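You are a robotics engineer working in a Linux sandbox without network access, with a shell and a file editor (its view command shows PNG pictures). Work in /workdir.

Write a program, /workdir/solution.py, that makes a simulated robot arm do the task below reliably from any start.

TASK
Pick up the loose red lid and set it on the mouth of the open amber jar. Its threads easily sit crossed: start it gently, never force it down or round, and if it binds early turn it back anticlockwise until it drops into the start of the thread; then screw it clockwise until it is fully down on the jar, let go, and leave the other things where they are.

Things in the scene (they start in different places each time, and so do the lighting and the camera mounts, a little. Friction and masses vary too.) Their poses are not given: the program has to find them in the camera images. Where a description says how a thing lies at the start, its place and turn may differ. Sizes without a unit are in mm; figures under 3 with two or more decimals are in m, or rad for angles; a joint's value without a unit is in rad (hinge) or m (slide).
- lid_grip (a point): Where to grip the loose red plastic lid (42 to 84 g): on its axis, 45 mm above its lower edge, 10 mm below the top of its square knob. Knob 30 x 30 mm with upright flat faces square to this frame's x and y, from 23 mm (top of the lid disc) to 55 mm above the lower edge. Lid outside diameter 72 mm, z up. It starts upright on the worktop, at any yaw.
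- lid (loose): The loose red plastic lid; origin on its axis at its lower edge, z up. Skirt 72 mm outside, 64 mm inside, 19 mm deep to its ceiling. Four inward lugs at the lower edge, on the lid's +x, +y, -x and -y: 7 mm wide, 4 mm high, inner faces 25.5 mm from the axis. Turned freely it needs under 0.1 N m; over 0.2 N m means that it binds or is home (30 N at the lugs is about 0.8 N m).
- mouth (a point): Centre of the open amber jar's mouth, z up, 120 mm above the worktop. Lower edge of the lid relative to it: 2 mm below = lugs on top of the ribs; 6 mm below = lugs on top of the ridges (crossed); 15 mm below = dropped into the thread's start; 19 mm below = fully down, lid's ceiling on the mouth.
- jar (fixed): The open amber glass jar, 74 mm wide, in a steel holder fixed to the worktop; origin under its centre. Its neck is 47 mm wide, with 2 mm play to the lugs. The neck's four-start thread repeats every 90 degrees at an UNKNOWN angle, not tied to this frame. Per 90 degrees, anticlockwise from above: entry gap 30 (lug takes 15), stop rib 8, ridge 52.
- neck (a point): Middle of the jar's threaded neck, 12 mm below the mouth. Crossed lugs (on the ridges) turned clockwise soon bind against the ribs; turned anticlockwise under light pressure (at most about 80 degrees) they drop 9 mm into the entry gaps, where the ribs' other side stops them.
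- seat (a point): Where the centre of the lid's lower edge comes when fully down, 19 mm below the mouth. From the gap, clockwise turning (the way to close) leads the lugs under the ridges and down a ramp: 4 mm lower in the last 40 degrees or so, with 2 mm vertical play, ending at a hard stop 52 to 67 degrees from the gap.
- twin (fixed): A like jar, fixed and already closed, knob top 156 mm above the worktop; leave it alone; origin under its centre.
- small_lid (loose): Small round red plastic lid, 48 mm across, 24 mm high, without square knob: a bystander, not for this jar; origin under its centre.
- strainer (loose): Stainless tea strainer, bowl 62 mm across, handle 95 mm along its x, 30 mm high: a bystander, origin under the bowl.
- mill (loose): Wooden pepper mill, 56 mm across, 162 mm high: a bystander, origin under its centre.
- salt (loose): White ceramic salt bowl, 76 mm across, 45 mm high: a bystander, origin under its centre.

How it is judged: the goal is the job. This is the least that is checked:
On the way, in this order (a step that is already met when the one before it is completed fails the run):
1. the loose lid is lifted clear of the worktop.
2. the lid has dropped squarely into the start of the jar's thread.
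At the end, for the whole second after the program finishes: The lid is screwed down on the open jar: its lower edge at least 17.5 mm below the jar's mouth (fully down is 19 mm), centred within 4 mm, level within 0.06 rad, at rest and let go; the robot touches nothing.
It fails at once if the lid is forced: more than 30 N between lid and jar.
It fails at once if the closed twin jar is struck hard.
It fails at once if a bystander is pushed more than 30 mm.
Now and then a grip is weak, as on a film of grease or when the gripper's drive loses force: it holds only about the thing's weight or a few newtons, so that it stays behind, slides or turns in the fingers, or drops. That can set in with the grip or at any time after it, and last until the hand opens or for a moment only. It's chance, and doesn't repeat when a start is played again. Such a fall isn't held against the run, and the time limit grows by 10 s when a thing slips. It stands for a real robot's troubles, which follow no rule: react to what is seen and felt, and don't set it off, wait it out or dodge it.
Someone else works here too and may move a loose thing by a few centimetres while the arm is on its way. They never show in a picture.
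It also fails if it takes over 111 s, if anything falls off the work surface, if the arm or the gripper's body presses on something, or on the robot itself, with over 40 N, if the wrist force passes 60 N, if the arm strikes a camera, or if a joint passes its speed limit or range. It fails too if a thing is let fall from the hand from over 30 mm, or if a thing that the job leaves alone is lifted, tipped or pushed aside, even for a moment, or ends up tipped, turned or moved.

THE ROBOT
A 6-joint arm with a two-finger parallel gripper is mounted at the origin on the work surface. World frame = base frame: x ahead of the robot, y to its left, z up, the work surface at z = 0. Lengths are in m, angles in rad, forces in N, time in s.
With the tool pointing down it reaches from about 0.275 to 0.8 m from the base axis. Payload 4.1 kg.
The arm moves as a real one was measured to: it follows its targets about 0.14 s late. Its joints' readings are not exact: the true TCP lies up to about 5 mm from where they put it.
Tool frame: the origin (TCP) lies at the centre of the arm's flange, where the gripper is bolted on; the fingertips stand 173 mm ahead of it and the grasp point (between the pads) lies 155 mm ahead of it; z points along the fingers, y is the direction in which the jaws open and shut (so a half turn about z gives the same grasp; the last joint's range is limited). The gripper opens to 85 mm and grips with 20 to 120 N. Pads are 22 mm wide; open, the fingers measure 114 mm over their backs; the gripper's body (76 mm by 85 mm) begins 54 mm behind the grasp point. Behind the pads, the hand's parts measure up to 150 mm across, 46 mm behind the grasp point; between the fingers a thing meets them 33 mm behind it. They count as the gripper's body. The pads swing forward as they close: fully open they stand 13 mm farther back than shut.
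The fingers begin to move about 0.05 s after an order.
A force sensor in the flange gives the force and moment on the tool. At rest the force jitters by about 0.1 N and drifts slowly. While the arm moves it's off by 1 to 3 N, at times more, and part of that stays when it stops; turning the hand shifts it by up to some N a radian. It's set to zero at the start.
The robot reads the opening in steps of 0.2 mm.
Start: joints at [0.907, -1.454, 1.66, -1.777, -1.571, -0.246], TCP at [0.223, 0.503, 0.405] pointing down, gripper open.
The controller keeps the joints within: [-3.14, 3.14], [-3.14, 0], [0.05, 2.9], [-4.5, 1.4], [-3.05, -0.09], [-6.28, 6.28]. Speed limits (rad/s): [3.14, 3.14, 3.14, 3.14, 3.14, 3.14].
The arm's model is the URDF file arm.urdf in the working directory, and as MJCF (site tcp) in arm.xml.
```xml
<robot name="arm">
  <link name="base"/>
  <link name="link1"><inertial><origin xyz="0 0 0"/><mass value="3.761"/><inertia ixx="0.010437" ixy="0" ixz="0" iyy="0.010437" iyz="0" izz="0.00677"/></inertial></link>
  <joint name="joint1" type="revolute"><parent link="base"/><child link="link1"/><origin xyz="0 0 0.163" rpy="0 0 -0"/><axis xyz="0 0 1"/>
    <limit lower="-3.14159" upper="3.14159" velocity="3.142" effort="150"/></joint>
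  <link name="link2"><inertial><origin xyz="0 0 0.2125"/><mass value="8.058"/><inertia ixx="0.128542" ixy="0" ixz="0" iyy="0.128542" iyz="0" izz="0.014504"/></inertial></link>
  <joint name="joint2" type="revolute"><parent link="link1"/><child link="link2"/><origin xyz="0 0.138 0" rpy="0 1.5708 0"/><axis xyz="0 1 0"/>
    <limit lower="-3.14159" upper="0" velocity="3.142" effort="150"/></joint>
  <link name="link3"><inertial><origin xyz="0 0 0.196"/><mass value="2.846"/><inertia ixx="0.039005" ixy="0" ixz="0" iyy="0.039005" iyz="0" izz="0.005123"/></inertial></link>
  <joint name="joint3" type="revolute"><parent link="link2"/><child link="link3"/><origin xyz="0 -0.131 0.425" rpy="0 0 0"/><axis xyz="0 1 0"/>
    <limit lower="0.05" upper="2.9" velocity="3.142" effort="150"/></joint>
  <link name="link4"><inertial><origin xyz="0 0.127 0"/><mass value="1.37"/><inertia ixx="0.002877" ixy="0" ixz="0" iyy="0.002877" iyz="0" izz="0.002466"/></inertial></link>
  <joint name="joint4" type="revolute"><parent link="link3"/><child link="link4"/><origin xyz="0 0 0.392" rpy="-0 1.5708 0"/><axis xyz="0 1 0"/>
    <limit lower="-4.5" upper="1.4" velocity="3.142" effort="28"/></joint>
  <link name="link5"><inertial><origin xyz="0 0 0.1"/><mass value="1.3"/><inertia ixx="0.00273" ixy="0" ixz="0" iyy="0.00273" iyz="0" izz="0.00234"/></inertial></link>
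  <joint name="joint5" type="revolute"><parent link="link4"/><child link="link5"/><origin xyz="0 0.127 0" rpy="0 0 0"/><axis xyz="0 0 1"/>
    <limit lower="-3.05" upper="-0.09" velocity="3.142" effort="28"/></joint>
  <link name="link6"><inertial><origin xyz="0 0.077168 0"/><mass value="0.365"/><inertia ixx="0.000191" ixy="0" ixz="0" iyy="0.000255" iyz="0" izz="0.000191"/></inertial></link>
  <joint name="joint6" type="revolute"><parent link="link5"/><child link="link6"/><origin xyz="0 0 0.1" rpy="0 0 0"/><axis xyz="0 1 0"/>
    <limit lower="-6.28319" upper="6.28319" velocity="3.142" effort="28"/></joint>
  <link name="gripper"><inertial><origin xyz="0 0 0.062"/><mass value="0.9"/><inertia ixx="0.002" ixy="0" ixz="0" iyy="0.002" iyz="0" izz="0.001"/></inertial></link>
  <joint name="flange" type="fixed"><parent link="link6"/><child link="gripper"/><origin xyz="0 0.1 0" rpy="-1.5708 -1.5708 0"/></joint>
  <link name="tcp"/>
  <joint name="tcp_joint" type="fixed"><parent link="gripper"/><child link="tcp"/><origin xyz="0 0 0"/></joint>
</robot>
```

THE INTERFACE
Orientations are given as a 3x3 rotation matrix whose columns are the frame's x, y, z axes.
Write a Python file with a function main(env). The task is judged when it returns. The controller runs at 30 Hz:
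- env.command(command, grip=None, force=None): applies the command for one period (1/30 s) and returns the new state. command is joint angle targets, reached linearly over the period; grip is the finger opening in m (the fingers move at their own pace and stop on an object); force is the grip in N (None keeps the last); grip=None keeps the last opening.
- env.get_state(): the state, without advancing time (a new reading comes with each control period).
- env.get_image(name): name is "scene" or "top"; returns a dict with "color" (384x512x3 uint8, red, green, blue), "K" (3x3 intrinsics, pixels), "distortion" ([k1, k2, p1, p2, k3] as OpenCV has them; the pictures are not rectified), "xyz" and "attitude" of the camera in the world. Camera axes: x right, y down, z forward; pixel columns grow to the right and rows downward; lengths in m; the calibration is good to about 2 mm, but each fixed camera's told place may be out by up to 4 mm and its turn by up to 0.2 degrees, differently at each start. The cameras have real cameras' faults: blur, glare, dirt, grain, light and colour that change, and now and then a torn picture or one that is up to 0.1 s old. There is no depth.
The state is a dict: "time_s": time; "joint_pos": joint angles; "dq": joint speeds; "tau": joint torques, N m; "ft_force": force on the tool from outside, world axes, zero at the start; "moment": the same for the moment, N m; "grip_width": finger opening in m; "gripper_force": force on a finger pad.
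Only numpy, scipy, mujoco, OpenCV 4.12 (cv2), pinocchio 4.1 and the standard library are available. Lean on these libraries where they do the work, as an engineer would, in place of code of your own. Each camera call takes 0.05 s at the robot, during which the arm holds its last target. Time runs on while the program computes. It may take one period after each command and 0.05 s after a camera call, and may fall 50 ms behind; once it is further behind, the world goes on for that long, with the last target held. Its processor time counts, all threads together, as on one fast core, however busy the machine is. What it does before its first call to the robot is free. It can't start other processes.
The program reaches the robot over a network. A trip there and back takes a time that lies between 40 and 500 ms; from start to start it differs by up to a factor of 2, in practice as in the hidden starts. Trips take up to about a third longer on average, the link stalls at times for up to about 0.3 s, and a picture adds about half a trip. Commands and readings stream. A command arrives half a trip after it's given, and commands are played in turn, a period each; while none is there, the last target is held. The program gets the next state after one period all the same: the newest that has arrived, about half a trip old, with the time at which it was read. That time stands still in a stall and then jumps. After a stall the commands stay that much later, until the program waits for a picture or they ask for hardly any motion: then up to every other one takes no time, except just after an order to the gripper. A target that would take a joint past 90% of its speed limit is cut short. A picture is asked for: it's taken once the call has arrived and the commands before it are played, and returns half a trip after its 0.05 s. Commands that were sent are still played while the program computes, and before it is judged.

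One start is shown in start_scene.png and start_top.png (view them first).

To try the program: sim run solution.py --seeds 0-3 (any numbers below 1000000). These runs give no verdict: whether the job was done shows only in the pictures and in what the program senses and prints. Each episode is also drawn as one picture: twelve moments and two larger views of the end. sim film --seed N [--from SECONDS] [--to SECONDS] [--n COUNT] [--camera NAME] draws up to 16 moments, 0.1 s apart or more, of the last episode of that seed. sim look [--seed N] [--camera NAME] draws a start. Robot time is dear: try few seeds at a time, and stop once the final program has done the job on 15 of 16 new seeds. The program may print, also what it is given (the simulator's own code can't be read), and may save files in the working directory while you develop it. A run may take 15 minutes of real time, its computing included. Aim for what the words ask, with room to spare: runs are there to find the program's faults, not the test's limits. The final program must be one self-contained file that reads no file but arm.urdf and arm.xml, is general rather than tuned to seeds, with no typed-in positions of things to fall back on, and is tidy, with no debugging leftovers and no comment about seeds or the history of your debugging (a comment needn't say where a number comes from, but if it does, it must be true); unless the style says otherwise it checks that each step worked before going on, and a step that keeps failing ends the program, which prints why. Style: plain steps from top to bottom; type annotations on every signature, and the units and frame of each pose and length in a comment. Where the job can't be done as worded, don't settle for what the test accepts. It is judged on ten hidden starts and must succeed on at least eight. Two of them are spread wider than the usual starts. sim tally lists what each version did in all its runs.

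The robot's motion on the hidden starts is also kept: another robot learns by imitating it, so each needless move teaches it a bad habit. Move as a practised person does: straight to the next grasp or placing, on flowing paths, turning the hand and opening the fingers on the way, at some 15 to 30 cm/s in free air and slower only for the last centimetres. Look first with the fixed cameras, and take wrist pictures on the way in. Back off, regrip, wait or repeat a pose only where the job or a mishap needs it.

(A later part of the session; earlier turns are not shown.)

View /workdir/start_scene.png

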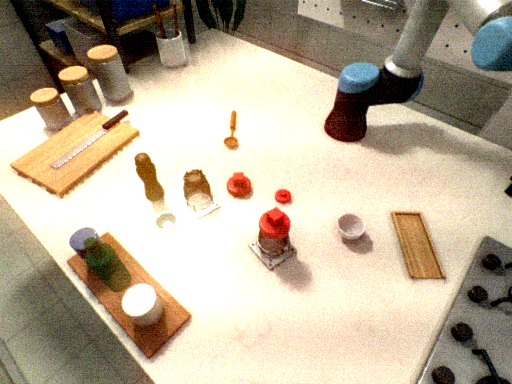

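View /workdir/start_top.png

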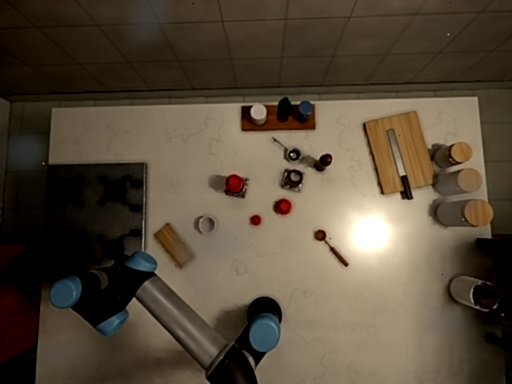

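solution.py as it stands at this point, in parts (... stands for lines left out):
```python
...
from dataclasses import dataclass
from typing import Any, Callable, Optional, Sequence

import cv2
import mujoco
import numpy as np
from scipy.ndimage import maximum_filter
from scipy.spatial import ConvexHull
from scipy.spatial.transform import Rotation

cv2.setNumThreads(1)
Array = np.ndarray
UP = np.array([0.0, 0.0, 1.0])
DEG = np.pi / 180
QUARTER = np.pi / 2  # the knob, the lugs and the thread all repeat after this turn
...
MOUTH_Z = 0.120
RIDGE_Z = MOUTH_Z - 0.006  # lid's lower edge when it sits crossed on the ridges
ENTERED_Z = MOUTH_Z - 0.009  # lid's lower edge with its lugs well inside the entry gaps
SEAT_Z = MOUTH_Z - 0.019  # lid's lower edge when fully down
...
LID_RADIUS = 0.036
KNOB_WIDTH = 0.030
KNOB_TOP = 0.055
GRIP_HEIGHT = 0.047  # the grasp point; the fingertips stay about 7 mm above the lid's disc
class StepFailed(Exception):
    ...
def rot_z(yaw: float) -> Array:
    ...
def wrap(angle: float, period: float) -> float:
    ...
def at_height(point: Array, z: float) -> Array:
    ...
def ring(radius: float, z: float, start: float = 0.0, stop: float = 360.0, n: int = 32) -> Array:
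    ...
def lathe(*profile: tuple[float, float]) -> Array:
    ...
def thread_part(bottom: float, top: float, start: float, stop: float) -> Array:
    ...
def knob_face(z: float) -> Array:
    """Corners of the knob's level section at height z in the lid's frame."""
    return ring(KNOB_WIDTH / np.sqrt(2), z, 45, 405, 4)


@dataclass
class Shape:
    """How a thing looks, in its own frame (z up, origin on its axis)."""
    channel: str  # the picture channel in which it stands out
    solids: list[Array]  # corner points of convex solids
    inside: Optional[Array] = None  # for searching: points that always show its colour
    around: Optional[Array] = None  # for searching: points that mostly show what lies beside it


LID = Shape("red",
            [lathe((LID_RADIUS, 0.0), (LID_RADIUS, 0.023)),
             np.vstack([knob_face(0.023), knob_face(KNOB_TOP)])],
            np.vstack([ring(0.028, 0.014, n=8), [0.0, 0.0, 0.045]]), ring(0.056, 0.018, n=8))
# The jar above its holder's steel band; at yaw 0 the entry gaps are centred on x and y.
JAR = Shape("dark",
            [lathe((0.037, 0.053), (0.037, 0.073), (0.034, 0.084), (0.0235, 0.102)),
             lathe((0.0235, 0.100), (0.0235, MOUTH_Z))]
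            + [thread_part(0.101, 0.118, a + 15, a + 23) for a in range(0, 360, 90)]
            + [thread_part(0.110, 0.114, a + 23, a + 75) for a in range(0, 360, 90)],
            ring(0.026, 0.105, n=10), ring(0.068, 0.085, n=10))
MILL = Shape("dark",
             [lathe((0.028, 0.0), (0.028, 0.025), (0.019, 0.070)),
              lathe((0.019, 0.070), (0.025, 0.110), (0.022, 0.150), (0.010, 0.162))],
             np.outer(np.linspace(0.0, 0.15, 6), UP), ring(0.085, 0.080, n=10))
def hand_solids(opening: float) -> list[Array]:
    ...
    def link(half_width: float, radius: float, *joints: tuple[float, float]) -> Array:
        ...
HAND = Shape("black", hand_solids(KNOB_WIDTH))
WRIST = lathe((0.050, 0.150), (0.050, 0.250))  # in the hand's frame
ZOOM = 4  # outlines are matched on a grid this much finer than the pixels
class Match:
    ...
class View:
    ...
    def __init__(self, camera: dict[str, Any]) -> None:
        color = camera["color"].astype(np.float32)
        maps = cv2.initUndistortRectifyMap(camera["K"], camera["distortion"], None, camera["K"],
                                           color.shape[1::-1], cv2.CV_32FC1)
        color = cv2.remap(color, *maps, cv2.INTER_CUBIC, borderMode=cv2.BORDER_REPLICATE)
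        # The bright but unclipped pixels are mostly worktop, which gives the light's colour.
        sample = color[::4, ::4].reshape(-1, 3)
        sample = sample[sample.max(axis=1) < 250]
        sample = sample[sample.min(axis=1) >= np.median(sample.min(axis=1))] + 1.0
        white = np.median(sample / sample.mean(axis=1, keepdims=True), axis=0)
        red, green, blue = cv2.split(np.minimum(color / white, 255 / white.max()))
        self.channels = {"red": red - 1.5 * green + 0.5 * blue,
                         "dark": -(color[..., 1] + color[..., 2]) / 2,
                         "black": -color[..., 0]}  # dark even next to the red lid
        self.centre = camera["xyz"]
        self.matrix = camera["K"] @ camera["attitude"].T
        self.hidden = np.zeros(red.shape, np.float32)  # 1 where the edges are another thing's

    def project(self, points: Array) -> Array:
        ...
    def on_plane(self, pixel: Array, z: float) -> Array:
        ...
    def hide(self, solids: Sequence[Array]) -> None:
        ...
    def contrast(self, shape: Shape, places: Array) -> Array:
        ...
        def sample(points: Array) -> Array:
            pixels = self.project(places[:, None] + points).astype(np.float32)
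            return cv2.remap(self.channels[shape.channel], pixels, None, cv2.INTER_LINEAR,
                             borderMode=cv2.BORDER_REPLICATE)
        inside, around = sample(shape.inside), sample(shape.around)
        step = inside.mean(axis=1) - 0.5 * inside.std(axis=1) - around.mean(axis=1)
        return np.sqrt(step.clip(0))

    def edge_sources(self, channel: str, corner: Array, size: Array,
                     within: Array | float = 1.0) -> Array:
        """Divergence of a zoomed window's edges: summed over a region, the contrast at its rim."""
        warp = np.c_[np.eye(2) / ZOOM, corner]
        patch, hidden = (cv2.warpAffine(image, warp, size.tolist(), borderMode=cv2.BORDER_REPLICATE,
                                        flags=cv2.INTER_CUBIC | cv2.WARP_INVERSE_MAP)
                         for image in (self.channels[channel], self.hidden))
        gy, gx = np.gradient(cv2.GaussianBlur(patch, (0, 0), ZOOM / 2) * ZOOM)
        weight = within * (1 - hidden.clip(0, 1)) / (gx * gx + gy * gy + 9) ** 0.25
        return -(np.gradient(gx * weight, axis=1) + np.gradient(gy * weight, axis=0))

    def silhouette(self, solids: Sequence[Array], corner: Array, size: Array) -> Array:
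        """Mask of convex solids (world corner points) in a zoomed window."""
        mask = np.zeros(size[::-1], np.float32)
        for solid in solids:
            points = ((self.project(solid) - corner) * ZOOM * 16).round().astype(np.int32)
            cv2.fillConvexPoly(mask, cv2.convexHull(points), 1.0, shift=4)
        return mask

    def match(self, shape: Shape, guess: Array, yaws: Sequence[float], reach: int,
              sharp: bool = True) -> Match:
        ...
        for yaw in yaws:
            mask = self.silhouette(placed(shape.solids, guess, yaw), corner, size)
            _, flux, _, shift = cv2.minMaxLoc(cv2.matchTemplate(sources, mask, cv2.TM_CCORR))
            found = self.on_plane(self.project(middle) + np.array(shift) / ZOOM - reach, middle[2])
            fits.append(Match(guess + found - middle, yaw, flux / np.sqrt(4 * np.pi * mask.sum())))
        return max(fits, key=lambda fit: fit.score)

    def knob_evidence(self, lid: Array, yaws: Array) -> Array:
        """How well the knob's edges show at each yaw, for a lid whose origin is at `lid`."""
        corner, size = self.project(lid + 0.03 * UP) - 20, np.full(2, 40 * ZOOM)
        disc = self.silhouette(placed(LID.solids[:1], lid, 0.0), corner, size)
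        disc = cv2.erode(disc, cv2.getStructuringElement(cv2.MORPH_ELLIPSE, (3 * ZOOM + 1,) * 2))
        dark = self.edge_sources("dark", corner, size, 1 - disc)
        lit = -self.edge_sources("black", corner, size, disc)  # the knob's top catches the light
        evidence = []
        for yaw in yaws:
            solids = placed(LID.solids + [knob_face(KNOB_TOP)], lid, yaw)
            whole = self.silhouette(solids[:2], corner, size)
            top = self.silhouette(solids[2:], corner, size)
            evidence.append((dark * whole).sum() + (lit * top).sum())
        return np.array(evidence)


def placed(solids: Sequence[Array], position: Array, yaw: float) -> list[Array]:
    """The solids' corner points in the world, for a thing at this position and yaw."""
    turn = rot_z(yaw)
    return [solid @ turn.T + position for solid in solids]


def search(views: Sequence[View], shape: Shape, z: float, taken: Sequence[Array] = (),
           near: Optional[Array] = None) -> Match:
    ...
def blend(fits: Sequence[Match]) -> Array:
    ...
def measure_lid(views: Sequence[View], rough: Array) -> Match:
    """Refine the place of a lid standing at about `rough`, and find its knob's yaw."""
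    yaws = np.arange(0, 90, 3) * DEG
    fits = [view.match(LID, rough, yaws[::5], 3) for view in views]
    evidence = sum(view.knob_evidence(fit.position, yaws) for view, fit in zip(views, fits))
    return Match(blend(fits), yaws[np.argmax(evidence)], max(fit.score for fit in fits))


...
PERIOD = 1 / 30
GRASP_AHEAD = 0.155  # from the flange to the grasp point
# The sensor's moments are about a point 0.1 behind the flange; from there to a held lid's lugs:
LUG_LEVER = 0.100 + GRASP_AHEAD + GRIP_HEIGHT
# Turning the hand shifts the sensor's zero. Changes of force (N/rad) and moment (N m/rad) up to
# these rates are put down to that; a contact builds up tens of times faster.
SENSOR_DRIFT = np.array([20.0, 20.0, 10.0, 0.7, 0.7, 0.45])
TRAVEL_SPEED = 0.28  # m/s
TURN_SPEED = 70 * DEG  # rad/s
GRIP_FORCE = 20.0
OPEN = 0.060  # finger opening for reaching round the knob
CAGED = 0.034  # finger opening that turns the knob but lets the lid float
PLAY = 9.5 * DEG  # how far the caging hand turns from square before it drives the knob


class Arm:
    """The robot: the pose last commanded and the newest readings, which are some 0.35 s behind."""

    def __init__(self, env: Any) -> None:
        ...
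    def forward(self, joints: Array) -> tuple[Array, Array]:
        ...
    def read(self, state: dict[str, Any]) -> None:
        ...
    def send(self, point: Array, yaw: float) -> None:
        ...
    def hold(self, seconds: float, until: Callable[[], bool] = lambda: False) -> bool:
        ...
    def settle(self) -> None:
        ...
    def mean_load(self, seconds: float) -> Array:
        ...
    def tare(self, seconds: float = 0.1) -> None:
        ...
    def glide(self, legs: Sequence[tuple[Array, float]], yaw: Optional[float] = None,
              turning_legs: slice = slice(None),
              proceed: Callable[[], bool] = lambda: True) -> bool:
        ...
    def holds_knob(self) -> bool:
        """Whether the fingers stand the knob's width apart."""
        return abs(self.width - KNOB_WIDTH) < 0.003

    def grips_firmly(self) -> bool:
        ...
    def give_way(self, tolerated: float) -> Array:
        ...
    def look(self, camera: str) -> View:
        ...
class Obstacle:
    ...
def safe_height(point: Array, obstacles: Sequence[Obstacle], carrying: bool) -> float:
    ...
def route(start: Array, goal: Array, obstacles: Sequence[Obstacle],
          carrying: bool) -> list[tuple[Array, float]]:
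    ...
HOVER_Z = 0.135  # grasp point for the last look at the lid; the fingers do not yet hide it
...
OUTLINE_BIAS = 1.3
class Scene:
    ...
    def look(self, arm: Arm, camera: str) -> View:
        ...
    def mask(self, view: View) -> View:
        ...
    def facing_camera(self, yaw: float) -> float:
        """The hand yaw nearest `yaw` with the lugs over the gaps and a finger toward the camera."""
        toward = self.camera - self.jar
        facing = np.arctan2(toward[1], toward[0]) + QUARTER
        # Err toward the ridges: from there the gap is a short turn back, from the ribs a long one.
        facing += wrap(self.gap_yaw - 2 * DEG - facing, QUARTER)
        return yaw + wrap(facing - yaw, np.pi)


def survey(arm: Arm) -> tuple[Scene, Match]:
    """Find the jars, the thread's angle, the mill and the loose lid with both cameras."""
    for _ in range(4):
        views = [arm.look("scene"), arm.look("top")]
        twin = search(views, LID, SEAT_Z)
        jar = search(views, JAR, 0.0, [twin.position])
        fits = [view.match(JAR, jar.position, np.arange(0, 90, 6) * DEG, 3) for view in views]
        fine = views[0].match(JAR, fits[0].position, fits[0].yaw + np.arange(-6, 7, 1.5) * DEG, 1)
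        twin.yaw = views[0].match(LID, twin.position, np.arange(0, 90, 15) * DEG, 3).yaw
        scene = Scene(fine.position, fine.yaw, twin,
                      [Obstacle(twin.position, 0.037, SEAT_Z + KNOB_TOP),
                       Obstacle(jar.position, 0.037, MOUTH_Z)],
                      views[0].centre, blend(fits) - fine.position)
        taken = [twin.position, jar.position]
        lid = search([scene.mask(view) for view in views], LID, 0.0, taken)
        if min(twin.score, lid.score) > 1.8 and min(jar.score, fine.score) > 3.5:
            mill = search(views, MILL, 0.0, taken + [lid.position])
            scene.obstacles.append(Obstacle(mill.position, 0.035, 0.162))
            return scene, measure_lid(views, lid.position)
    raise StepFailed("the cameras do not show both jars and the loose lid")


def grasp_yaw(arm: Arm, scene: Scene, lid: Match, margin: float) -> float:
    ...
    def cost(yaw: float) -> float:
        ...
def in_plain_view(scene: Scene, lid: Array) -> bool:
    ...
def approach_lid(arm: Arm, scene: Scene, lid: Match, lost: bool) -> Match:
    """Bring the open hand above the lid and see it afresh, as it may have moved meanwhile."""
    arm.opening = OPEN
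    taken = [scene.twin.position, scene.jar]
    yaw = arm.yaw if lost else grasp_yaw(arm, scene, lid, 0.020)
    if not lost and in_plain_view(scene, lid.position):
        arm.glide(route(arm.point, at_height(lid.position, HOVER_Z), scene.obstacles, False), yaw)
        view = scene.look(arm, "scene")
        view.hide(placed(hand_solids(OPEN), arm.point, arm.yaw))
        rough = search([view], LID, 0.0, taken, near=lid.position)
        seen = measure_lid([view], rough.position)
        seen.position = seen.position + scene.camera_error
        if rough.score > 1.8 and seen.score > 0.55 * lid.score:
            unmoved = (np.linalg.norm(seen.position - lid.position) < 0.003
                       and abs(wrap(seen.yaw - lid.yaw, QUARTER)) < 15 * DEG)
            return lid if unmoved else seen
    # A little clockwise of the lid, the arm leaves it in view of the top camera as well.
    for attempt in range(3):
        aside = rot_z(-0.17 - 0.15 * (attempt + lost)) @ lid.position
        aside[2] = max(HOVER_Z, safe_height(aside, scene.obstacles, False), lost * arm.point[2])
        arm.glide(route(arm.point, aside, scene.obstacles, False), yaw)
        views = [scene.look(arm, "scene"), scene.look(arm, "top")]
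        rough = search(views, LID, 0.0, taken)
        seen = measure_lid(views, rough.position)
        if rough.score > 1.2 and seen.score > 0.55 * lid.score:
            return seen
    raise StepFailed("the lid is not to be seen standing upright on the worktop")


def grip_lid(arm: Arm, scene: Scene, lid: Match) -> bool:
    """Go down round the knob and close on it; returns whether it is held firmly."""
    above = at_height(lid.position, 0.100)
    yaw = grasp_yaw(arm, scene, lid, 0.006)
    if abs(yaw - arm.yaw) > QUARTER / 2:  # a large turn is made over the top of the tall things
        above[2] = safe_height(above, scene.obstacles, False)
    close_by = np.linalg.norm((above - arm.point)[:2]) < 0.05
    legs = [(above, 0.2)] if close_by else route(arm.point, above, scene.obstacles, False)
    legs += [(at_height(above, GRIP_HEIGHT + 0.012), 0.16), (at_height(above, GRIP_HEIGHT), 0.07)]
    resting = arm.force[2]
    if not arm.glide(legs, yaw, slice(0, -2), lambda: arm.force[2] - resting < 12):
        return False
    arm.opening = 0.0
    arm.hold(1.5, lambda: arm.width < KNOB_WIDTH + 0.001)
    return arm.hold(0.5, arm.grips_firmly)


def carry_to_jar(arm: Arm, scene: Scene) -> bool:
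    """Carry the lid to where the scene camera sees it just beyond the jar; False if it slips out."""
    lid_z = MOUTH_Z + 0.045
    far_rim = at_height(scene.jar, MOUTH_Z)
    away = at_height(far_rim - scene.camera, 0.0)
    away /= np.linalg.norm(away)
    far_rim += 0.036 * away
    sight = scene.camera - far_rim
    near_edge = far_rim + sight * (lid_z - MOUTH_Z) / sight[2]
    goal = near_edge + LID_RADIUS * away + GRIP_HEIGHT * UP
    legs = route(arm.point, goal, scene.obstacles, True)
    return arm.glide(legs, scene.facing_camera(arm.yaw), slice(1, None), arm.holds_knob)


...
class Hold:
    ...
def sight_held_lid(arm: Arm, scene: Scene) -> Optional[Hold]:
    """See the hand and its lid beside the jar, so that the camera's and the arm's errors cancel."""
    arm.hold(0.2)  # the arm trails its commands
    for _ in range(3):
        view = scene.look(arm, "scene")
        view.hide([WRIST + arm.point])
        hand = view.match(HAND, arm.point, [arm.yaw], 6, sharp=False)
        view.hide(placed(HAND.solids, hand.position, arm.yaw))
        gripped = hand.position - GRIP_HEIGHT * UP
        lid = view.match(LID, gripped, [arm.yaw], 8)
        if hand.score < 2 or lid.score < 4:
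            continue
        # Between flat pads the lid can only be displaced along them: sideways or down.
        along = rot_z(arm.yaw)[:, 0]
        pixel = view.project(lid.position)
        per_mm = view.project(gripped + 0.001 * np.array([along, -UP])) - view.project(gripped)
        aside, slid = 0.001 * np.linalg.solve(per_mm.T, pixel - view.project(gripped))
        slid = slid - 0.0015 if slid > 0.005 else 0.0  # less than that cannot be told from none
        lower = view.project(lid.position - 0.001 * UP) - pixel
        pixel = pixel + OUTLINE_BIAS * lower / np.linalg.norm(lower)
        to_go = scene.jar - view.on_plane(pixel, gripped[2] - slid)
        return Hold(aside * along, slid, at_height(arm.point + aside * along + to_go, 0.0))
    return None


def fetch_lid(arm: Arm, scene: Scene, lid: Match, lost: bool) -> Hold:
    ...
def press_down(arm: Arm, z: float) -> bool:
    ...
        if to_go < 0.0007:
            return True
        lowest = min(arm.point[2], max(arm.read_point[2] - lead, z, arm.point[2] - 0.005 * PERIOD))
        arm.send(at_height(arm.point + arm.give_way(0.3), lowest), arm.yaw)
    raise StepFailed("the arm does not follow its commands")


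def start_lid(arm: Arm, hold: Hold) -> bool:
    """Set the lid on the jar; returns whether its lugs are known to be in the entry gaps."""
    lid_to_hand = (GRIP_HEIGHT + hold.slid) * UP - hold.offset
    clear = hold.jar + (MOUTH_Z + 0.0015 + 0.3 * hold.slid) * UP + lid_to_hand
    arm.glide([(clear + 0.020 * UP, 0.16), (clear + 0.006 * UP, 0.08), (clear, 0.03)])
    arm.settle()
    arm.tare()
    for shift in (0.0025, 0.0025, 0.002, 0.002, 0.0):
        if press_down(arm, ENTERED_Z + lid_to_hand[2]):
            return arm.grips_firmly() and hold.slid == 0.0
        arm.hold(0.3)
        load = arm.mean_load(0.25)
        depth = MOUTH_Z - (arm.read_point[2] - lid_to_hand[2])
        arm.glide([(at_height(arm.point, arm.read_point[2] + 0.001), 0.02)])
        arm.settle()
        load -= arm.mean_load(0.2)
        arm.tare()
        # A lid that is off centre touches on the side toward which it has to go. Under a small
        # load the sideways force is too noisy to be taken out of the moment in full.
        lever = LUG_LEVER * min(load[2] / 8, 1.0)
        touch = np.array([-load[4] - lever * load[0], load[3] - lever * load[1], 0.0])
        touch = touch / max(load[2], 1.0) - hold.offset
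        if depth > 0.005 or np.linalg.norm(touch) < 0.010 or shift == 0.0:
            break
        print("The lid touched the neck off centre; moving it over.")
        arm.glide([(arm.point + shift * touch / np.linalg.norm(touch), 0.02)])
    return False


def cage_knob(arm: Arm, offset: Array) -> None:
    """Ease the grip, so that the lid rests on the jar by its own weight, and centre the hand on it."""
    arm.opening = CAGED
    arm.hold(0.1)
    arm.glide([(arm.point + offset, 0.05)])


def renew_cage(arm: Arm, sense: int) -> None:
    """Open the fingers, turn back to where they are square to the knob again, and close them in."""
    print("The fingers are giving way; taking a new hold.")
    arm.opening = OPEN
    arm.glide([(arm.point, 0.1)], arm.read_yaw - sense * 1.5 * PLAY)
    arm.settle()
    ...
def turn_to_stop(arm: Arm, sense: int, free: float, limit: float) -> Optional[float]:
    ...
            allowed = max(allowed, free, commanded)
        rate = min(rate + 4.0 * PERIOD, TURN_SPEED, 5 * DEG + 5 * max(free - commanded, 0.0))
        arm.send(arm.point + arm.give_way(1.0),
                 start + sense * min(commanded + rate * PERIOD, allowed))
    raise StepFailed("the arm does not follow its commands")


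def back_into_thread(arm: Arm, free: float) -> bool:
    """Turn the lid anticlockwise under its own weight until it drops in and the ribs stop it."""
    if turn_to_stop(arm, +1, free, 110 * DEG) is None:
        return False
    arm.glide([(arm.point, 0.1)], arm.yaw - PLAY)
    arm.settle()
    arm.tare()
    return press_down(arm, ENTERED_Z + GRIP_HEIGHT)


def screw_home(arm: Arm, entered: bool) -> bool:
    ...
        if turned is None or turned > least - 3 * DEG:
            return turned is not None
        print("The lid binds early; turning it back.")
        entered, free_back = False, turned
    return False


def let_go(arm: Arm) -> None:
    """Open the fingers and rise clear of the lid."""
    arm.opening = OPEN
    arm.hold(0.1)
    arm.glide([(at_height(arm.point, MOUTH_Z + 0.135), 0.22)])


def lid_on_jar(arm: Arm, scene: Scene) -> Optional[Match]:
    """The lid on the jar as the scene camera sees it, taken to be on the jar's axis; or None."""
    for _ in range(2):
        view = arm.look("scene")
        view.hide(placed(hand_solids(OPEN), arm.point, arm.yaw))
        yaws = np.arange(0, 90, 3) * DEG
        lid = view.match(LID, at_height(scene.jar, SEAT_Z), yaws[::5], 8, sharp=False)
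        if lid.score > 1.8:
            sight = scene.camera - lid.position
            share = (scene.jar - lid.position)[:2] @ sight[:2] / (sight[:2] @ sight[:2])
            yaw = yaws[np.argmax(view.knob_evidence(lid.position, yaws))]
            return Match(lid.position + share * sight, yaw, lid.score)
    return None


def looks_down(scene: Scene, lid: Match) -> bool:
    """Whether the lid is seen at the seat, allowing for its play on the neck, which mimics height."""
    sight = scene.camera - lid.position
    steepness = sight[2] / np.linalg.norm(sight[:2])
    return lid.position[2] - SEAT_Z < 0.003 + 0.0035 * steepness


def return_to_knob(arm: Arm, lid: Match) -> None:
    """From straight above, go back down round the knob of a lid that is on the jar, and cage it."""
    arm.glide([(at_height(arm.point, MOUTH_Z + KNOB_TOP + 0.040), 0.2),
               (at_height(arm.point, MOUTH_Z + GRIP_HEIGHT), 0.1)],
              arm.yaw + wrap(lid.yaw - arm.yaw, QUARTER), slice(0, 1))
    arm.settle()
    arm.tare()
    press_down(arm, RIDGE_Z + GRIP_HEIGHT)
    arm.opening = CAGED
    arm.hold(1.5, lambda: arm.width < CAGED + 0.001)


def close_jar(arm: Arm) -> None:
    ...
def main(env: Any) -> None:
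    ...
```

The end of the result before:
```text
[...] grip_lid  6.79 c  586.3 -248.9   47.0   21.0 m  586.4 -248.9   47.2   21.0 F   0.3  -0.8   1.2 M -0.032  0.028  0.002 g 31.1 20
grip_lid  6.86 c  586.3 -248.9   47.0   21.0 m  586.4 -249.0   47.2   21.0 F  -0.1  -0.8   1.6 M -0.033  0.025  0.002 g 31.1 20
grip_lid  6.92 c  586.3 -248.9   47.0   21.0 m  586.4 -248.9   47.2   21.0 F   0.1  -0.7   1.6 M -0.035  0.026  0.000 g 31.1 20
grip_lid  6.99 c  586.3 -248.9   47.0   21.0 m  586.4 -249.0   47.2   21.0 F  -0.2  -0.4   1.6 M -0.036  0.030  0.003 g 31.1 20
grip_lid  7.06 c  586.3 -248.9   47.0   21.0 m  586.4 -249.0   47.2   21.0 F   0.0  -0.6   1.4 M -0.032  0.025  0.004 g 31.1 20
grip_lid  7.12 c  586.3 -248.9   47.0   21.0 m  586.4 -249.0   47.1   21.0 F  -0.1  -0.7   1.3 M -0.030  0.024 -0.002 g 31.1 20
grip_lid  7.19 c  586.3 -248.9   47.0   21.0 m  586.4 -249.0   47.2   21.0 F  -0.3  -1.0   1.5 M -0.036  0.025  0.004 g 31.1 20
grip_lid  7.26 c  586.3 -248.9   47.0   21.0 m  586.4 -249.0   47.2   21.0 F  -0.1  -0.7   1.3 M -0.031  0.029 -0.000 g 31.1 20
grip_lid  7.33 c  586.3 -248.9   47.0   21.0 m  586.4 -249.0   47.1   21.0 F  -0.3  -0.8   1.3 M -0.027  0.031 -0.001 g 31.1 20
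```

```bash
cd /workdir; cat > t10.py <<'E'
from solution import *
import pickle,glob,time
from scipy.optimize import least_squares
def lsq(v,im,lid,yaw0,blur=.8,show=None):
    col=cv2.remap(im['color'].astype('f4'),*cv2.initUndistortRectifyMap(im['K'],im['distortion'],None,im['K'],(512,384),cv2.CV_32FC1),cv2.INTER_CUBIC)
    N=32;c=np.round(v.project(lid+.035*UP)).astype(int)-N//2;I=col[c[1]:c[1]+N,c[0]:c[0]+N]
    corner=c-.375;size=np.full(2,N*4)
    def sm(m): return cv2.resize(cv2.GaussianBlur(m,(0,0),blur*4),(N,N),interpolation=cv2.INTER_AREA)
    w=sm(v.silhouette([lathe((.026,.02),(.027,.058))+lid],corner,size))*(1-v.hidden[c[1]:c[1]+N,c[0]:c[0]+N]);k=w>.05
    Y=I[k]*w[k,None];gy,gx=np.mgrid[:N,:N]/N-.5
    def res(p):
        pos=lid+[p[0]*1e-3,p[1]*1e-3,0];yaw=p[2]*DEG
        lo,hi,disc=placed([knob_face(.023),knob_face(.055),ring(.036,.023)],pos,yaw)
        parts=[LID.solids[0]+pos,disc]
        for i in range(4):
            f=np.array([lo[i],lo[i-1],hi[i],hi[i-1]]);n=(f.mean(0)-pos)*[1,1,0]
            if n@(v.centre-f.mean(0))>0: parts.append(f)
        parts.append(hi);left=np.ones((N*4,N*4),'f4');A=[]
        for s in parts[::-1]:
            m=v.silhouette([s],corner,size)*left;left-=m;A.append(sm(m))
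        A.append(sm(left));A=np.array(A+[A[-3]*gx,A[-3]*gy])[:,k].T*w[k,None]
        return (Y-A@np.linalg.solve(A.T@A+1e-2*np.eye(A.shape[1]),A.T@Y)).ravel()
    best=None
    for y0 in(yaw0/DEG,):
        p=np.array([0,0,y0]);h=np.array([1,1,4.])
        for it in range(4):
            r=res(p);J=np.array([(res(p+d)-res(p-d))/2 for d in np.diag(h)]).T
            p=p-h*np.clip(np.linalg.lstsq(J,r,rcond=None)[0],-2,2)
    return p
if __name__=='__main__':
  yaws=np.arange(0,90,3)*DEG;R=[]
  for f in sorted(glob.glob('data/run*')):
    log,pics,X=pickle.load(open(f,'rb'))
    W=[r[15] for t,r in log if t=='sight_held_lid']
    if not W: continue
    V=[View(p[2]) for p in pics[:3]];sc=Scene(X['jar'],X['gap'],Match(X['twin'][0],X['twin'][1],0),[],V[0].centre,X['err'])
    for v in V: sc.mask(v)
    lid=search(V[:2],LID,0,[X['twin'][0],X['jar']]).position;l2=search(V[2:],LID,0,near=lid).position
    F=[v.match(LID,l,yaws[::5],3) for v,l in zip(V,(lid,lid,l2))]
    a=[yaws[v.knob_evidence(m.position,yaws).argmax()] for v,m in zip(V,F)];a[1]=a[0];t=time.time()
    P=[lsq(v,p[2],m.position,y) for v,p,m,y in zip(V,pics,F,a)];b=[p[2] for p in P]
    mv=np.linalg.norm(l2-lid)>.012;gy=[r[4] for t_,r in log if t_=='grip_lid'][-1]/DEG%90
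    print(f[-11:-4],'skew %.1f'%(np.arctan((W[0]*1e3-29.6)/22)/DEG),'pred %5.1f'%wrap(b[2]-gy,90),np.round(b,1),P[0][:2].round(1),'moved' if mv else '     ',round(time.time()-t,2))
    R.append([wrap(b[0]-b[1],90),np.nan if mv else wrap(b[0]-b[2],90)])
  print(np.nanstd(R,0),np.nanmean(R,0))
E
python3 t10.py
```

```text
601_083 skew 7.8 pred  -8.9 [39.4 38.  36.1] [0.2 2.1]       0.26
561_210 skew 3.3 pred  -7.9 [-1.7 -1.7 -1.9] [0.9 1.8]       0.25
612_183 skew 0.1 pred  -2.6 [1.3 0.9 0.4] [0.6 1.3]       0.18
586_019 skew 0.7 pred  -6.9 [43.8 40.5 44.1] [1.  1.6]       0.2
475_077 skew 0.1 pred  -1.2 [26.1 23.2 25.8] [1.6 1.3] moved 0.17
540_292 skew 0.1 pred  -6.9 [ 8.2 14.3  8.1] [1.6 0.9] moved 0.17
525_281 skew 0.7 pred   0.1 [52.  58.3 51.1] [0.3 0.9]       0.17
462_035 skew 0.1 pred   7.7 [85.7 83.6 85.7] [1.3 2.3]       0.19
478_227 skew 0.7 pred   6.5 [13.1 12.9 15.5] [-1.6 -1.6] moved 0.18
535_001 skew 2.7 pred   1.2 [84.3 88.3 79.2] [1.8 2.2] moved 0.17
522_066 skew 1.4 pred   2.5 [82.5 83.2 80.5] [ 0.1 -0.8]       0.18
563_237 skew 0.7 pred   0.2 [68.7 70.4 69.2] [2.3 1.7]       0.18
619_004 skew 2.7 pred   6.0 [50.9 41.2 51. ] [0.7 2.4]       0.17
531_061 skew 2.0 pred   1.7 [59.4 68.  58.7] [1.1 0.3] moved 0.18
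644_008 skew 4.0 pred  -5.6 [68.1 66.4 69.4] [-1.3  0.3] moved 0.22
686_079 skew 4.0 pred  -7.2 [13.8 18.1 13.8] [0.1 1.9] moved 0.3
561_029 skew 0.7 pred  -4.1 [85.7 82.6 85.9] [ 0.3 -0.1]       0.31
[4.32143927 1.16468513] [-0.41001387  0.6174178 ]
```

```bash
cd /workdir; python3 - <<'E'
s=open('solution.py').read()
def rep(a,b):
    global s
    assert s.count(a)==1,(a,s.count(a)); s=s.replace(a,b)
def between(a,b,new):
    global s
    i=s.index(a);j=s.index(b,i) if b else len(s); s=s[:i]+new+s[j:]
between('    def knob_evidence','def placed','''    def fit_knob(self, lid: Array) -> tuple[Array, float]:
        """Refined origin and yaw of a lid seen at `lid`, from painting each face its best colour."""
        span = 28  # pixels
        left, top = (self.project(lid + 0.035 * UP) - span / 2).round().astype(int)
        window = np.s_[top:top + span, left:left + span]
        corner, size = np.array([left, top]) - (ZOOM - 1) / (2 * ZOOM), np.full(2, span * ZOOM)
        ramps = np.mgrid[:span, :span].reshape(2, -1) / span - 0.5

        def cover(mask: Array) -> Array:
            pixels = cv2.resize(mask, (span, span), interpolation=cv2.INTER_AREA)
            return cv2.GaussianBlur(pixels, (0, 0), 0.8).ravel()

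        near_knob = self.silhouette([lathe((0.026, 0.020), (0.027, 0.058)) + lid], corner, size)
        weight = (cover(near_knob) * (1 - self.hidden[window].ravel()))[:, None]
        seen = self.color[window].reshape(-1, 3) * weight

        def misfit(pose: Array) -> Array:
            origin = at_height(pose, lid[2])
            low, high, disc, skirt = placed(LID_FACES, origin, pose[2])
            sides = [np.array([low[i - 1], low[i], high[i - 1], high[i]]) for i in range(4)]
            sides = [side for side in sides
                     if at_height(side.mean(axis=0) - origin, 0.0) @ (self.centre - side[0]) > 0]
            rest, layers = np.ones(size, np.float32), []
            for face in [high, *sides, disc, skirt]:  # front to back
                mask = self.silhouette([face], corner, size) * rest
                rest -= mask
                layers.append(cover(mask))
            layers = np.array([*layers, cover(rest), *(layers[-2] * ramps)]).T * weight
            colors = np.linalg.solve(layers.T @ layers + 0.01 * np.eye(layers.shape[1]),
                                     layers.T @ seen)
            return (seen - layers @ colors).ravel()

        steps = np.array([0.001, 0.001, 4 * DEG])  # wide enough to span the rendering's grid

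        def slopes(pose: Array) -> Array:
            return np.array([misfit(pose + step) - misfit(pose - step)
                             for step in np.diag(steps)]).T / (2 * steps)

        best = min((least_squares(misfit, [lid[0], lid[1], yaw], slopes, x_scale=steps, max_nfev=4,
                                  bounds=([*lid[:2] - 0.006, -np.inf], [*lid[:2] + 0.006, np.inf]))
                    for yaw in np.array([15, 45, 75]) * DEG), key=lambda fit: fit.cost)
        return at_height(best.x, lid[2]), best.x[2] % QUARTER


''')
rep('''        self.centre = camera["xyz"]''','''        self.color = color
        self.centre = camera["xyz"]''')
rep('''from scipy.spatial import ConvexHull''','''from scipy.optimize import least_squares
from scipy.spatial import ConvexHull''')
rep('''# The jar above its''','''LID_FACES = [knob_face(0.023), knob_face(KNOB_TOP), ring(LID_RADIUS, 0.023), LID.solids[0]]
# The jar above its''')
rep('''corner: Array, size: Array,
                     within: Array | float = 1.0) -> Array:''','''corner: Array, size: Array) -> Array:''')
rep("weight = within * (1","weight = (1")
between('''    yaws = np.arange(0, 90, 3) * DEG
    fits =''','''

# ------''','''    fits = [view.match(LID, rough, COARSE_YAWS, 3) for view in views]
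    votes = 0j
    for view, fit in zip(views, fits):
        fit.position, fit.yaw = view.fit_knob(fit.position)
        sharpness = max(fit.score, 0.01) / np.linalg.norm(view.centre - rough) ** 1.5
        votes += sharpness ** 2 * np.exp(4j * fit.yaw)
    return Match(blend(fits), np.angle(votes) / 4, max(fit.score for fit in fits))
''')
rep('''ZOOM = 4 ''','''COARSE_YAWS = np.arange(0, 90, 15) * DEG
ZOOM = 4 ''')
rep("twin.position, np.arange(0, 90, 15) * DEG, 3)","twin.position, COARSE_YAWS, 3)")
rep('''        yaws = np.arange(0, 90, 3) * DEG
''','')
rep("yaws[::5], 8,","COARSE_YAWS, 8,")
rep('''            yaw = yaws[np.argmax(view.knob_evidence(lid.position, yaws))]
            return Match(lid.position + share * sight, yaw, lid.score)''','''            return Match(lid.position + share * sight, view.fit_knob(lid.position)[1], lid.score)''')
rep("0.003\n                       and abs","0.004\n                       and abs")
rep("QUARTER)) < 15 * DEG)","QUARTER)) < 8 * DEG)")
rep('''        return abs(self.width - KNOB_WIDTH) < 0.003
''','''        return -0.003 < self.width - KNOB_WIDTH < 0.004

    def knob_skew(self) -> float:
        """How far the held knob is turned, either way; friction can keep it from coming square."""
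        return np.arctan(max(self.width - KNOB_WIDTH + 0.0004, 0.0) / PAD_WIDTH)
''')
rep('''GRIP_FORCE = 20.0
''','''GRIP_FORCE = 20.0
PAD_WIDTH = 0.022
''')
rep("arm.width < KNOB_WIDTH + 0.001)\n    return arm.hold(0.5, arm.grips_firmly)","arm.width < KNOB_WIDTH or arm.squeeze > GRIP_FORCE / 2)\n    arm.hold(0.1)\n    return arm.hold(0.3, arm.grips_firmly)")
rep('''        # Err toward the ridges: from there the gap is a short turn back, from the ribs a long one.
        facing += wrap(self.gap_yaw - 2 * DEG - facing, QUARTER)
''','''        facing += wrap(self.gap_yaw - facing, QUARTER)
''')
rep('''    return arm.glide(legs, scene.facing_camera(arm.yaw), slice(1, None), arm.holds_knob)''','''    # Err toward the ridges: from there the gap is a short turn back, from the ribs a long one.
    yaw = scene.facing_camera(arm.yaw) - max(1.0 * DEG, arm.knob_skew() - 2 * DEG)
    return arm.glide(legs, yaw, slice(1, None), arm.holds_knob)''')
rep("slid - 0.0015 if","slid - 0.001 if")
between('def start_lid','def cage_knob','''def start_lid(arm: Arm, hold: Hold) -> bool:
    """Set the lid on the jar; returns whether its lugs are known to be in the entry gaps."""
    lid_to_hand = (GRIP_HEIGHT + hold.slid) * UP - hold.offset
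    clear = hold.jar + (MOUTH_Z + 0.0015 + 0.3 * hold.slid) * UP + lid_to_hand
    arm.glide([(clear + 0.020 * UP, 0.16), (clear + 0.006 * UP, 0.08), (clear, 0.03)])
    arm.settle()
    arm.tare()
    shifts = [0.0025, 0.0025, 0.002, 0.002]
    for _ in range(10):
        if press_down(arm, ENTERED_Z + lid_to_hand[2]):
            return arm.grips_firmly() and hold.slid == 0.0
        arm.hold(0.3)
        load = arm.mean_load(0.25)
        if load[2] < 1.5:  # it only rubbed in passing
            continue
        if not shifts or arm.read_point[2] - lid_to_hand[2] < RIDGE_Z + 0.001:
            break
        arm.glide([(at_height(arm.point, clear[2] - 0.001), 0.02)])
        arm.settle()
        load -= arm.mean_load(0.2)
        arm.tare()
        # A lid that is off centre touches on the side toward which it has to go. Under a small
        # load the sideways force is too noisy to be taken out of the moment in full.
        lever = LUG_LEVER * min(load[2] / 8, 1.0)
        touch = np.array([-load[4] - lever * load[0], load[3] - lever * load[1], 0.0])
        touch = touch / max(load[2], 1.0) - hold.offset
        if np.linalg.norm(touch) < 0.010:
            print("The lugs stand on the ribs; trying a little further clockwise.")
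            shifts.pop(0)
            arm.glide([(arm.point, 0.02)], arm.yaw - 15 * DEG)
        else:
            print("The lid touched the neck off centre; moving it over.")
            arm.glide([(arm.point + shifts.pop(0) * touch / np.linalg.norm(touch), 0.02)])
    return False


''')
between('def back_into_thread','def let_go','''def screw_home(arm: Arm, entered: bool, skew: float) -> bool:
    """Screw the caged lid down to the hard stop, turning it back whenever it is not in the thread.

    `skew` is how far the knob may stand from square to the hand.
    """
    free_back = PLAY - 2 * DEG - skew
    for _ in range(3):
        if entered:  # anywhere in the gaps, the stop is at least 52 degrees away
            start, least = arm.yaw, PLAY - skew + 50 * DEG
        else:
            # Back under its own weight until it drops in and the ribs stop it, 67 degrees from the
            # stop. Then gently forward until the lugs are surely under the ridges.
            print("The lid is not in the thread; turning it back.")
            if turn_to_stop(arm, +1, free_back, 110 * DEG) is None:
                return False
            start, least = arm.yaw, 2 * PLAY + 63 * DEG
            arm.glide([(arm.point, 0.1)], start - PLAY)
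            press_down(arm, ENTERED_Z + GRIP_HEIGHT)
            if turn_to_stop(arm, -1, PLAY + 8 * DEG, PLAY + 19 * DEG) is not None:
                free_back = start - arm.yaw - 8 * DEG
                continue
        if turn_to_stop(arm, -1, least - (start - arm.yaw), 100 * DEG) is None:
            return False
        if start - arm.yaw > least - 3 * DEG:
            return True
        entered, free_back = False, start - arm.yaw
    return False


''')
between('def return_to_knob','def main','''def return_to_knob(arm: Arm, jar: Array, lid: Match) -> None:
    """Go back down round the knob of a lid that is on the jar, and cage it there."""
    arm.glide([(at_height(jar, MOUTH_Z + KNOB_TOP + 0.040), 0.2),
               (at_height(jar, MOUTH_Z + GRIP_HEIGHT), 0.1)],
              arm.yaw + wrap(lid.yaw - arm.yaw, QUARTER), slice(0, 1))
    arm.settle()
    arm.tare()
    press_down(arm, RIDGE_Z + GRIP_HEIGHT)
    arm.opening = CAGED
    arm.hold(1.5, lambda: arm.width < CAGED + 0.001)


def close_jar(arm: Arm) -> None:
    """Look, fetch the lid, start it, screw it home, let go and check; redo what did not work."""
    scene, lid = survey(arm)
    on_jar, lost = None, False
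    for _ in range(3):
        if on_jar is None:
            hold = fetch_lid(arm, scene, lid, lost)
            entered = start_lid(arm, hold)
            in_hand, skew = arm.holds_knob(), arm.knob_skew()
            cage_knob(arm, hold.offset)
            jar = arm.point
            home = in_hand and screw_home(arm, entered, skew)
        else:
            return_to_knob(arm, jar, on_jar)
            home = screw_home(arm, False, 5 * DEG)
        let_go(arm)
        on_jar = lid_on_jar(arm, scene)
        if home and on_jar is not None and looks_down(scene, on_jar):
            print("The lid is screwed down.")
            return
        print("The lid is not down on the jar; going back to it.")
        lid, lost = Match(scene.jar, lid.yaw, lid.score), True
    raise StepFailed("the lid would not go down on the jar")


''')
open('solution.py','w').write(s)
E
cat > t11.py <<'E'
from solution import *
import pickle,glob,time
R=[]
for f in sorted(glob.glob('data/run*')):
    log,pics,X=pickle.load(open(f,'rb'))
    W=[r[15] for t,r in log if t=='sight_held_lid']
    if not W: continue
    V=[View(p[2]) for p in pics[:3]];sc=Scene(X['jar'],X['gap'],Match(X['twin'][0],X['twin'][1],0),[],V[0].centre,X['err'])
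    for v in V: sc.mask(v)
    lid=search(V[:2],LID,0,[X['twin'][0],X['jar']]).position;l2=search(V[2:],LID,0,near=lid).position
    F=[v.match(LID,l,COARSE_YAWS,3) for v,l in zip(V,(lid,lid,l2))];t=time.time()
    P=[v.fit_knob(m.position) for v,m in zip(V,F)];b=[p[1]/DEG for p in P]
    mv=np.linalg.norm(l2-lid)>.012;gy=[r[4] for t_,r in log if t_=='grip_lid'][-1]/DEG%90
    print(f[-11:-4],'skew %.1f'%(np.arctan((W[0]*1e3-29.6)/22)/DEG),'pred %5.1f'%wrap(b[2]-gy,90),np.round(b,1),((P[0][0]-F[0].position)*1e3).round(1),((P[1][0]-F[1].position)*1e3).round(1),'moved' if mv else '     ',round(time.time()-t,2))
    R.append([wrap(b[0]-b[1],90),np.nan if mv else wrap(b[0]-b[2],90)])
print(np.nanstd(R,0),np.nanmean(R,0))
E
OMP_NUM_THREADS=1 python3 t11.py
```

```text
601_083 skew 7.8 pred  -8.4 [37.  37.4 36.6] [0.2 1.9 0. ] [-2.3  2.1  0. ]       0.3
561_210 skew 3.3 pred  -8.6 [88.7 87.5 87.4] [0.9 2.2 0. ] [-0.8  0.8  0. ]       0.27
612_183 skew 0.1 pred  -1.8 [ 0.7 87.4  1.2] [0.6 1.3 0. ] [-0.1  0.1  0. ]       0.25
586_019 skew 0.7 pred  -6.8 [43.1 39.4 44.2] [1.2 1.5 0. ] [-1.   2.6  0. ]       0.29
475_077 skew 0.1 pred  -2.1 [26.9 20.8 24.9] [1.7 1.3 0. ] [1. 1. 0.] moved 0.28
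540_292 skew 0.1 pred  -6.0 [ 7.6 11.5  9. ] [1.5 0.8 0. ] [-0.7  2.2  0. ] moved 0.28
525_281 skew 0.7 pred  -0.6 [51.6 59.7 50.4] [0.3 1.  0. ] [-2.3  0.4  0. ]       0.3
462_035 skew 0.1 pred   6.6 [85.7 83.  84.6] [1.4 2.3 0. ] [1.7 1.1 0. ]       0.3
478_227 skew 0.7 pred   6.5 [12.7 14.5 15.5] [-1.4 -1.5  0. ] [-2.4 -2.5  0. ] moved 0.3
535_001 skew 2.7 pred   0.8 [85.3 87.5 78.8] [1.9 2.  0. ] [-0.7  0.8  0. ] moved 0.28
522_066 skew 1.4 pred   2.8 [84.5 82.9 80.8] [ 0.3 -0.5  0. ] [ 2.3 -0.9  0. ]       0.3
563_237 skew 0.7 pred  -3.6 [68.7 71.4 65.4] [2.3 1.9 0. ] [-0.1 -0.8  0. ]       0.28
619_004 skew 2.7 pred   6.1 [51.1 43.1 51.1] [0.9 2.4 0. ] [-0.1  1.   0. ]       0.29
531_061 skew 2.0 pred   2.7 [58.4 65.3 59.7] [1.1 0.3 0. ] [0.1 0.8 0. ] moved 0.29
644_008 skew 4.0 pred  -5.6 [68.7 65.6 69.4] [-1.3  0.5  0. ] [-0.7 -2.3  0. ] moved 0.21
686_079 skew 4.0 pred  -7.6 [12.7 16.1 13.4] [0.3 2.1 0. ] [-2.   3.2  0. ] moved 0.28
561_029 skew 0.7 pred  -2.0 [85.6 87.3 88. ] [ 0.4 -0.2  0. ] [1.2 0.2 0. ]       0.2
[4.24507821 1.77188282] [-0.08439926  0.69175207]
```

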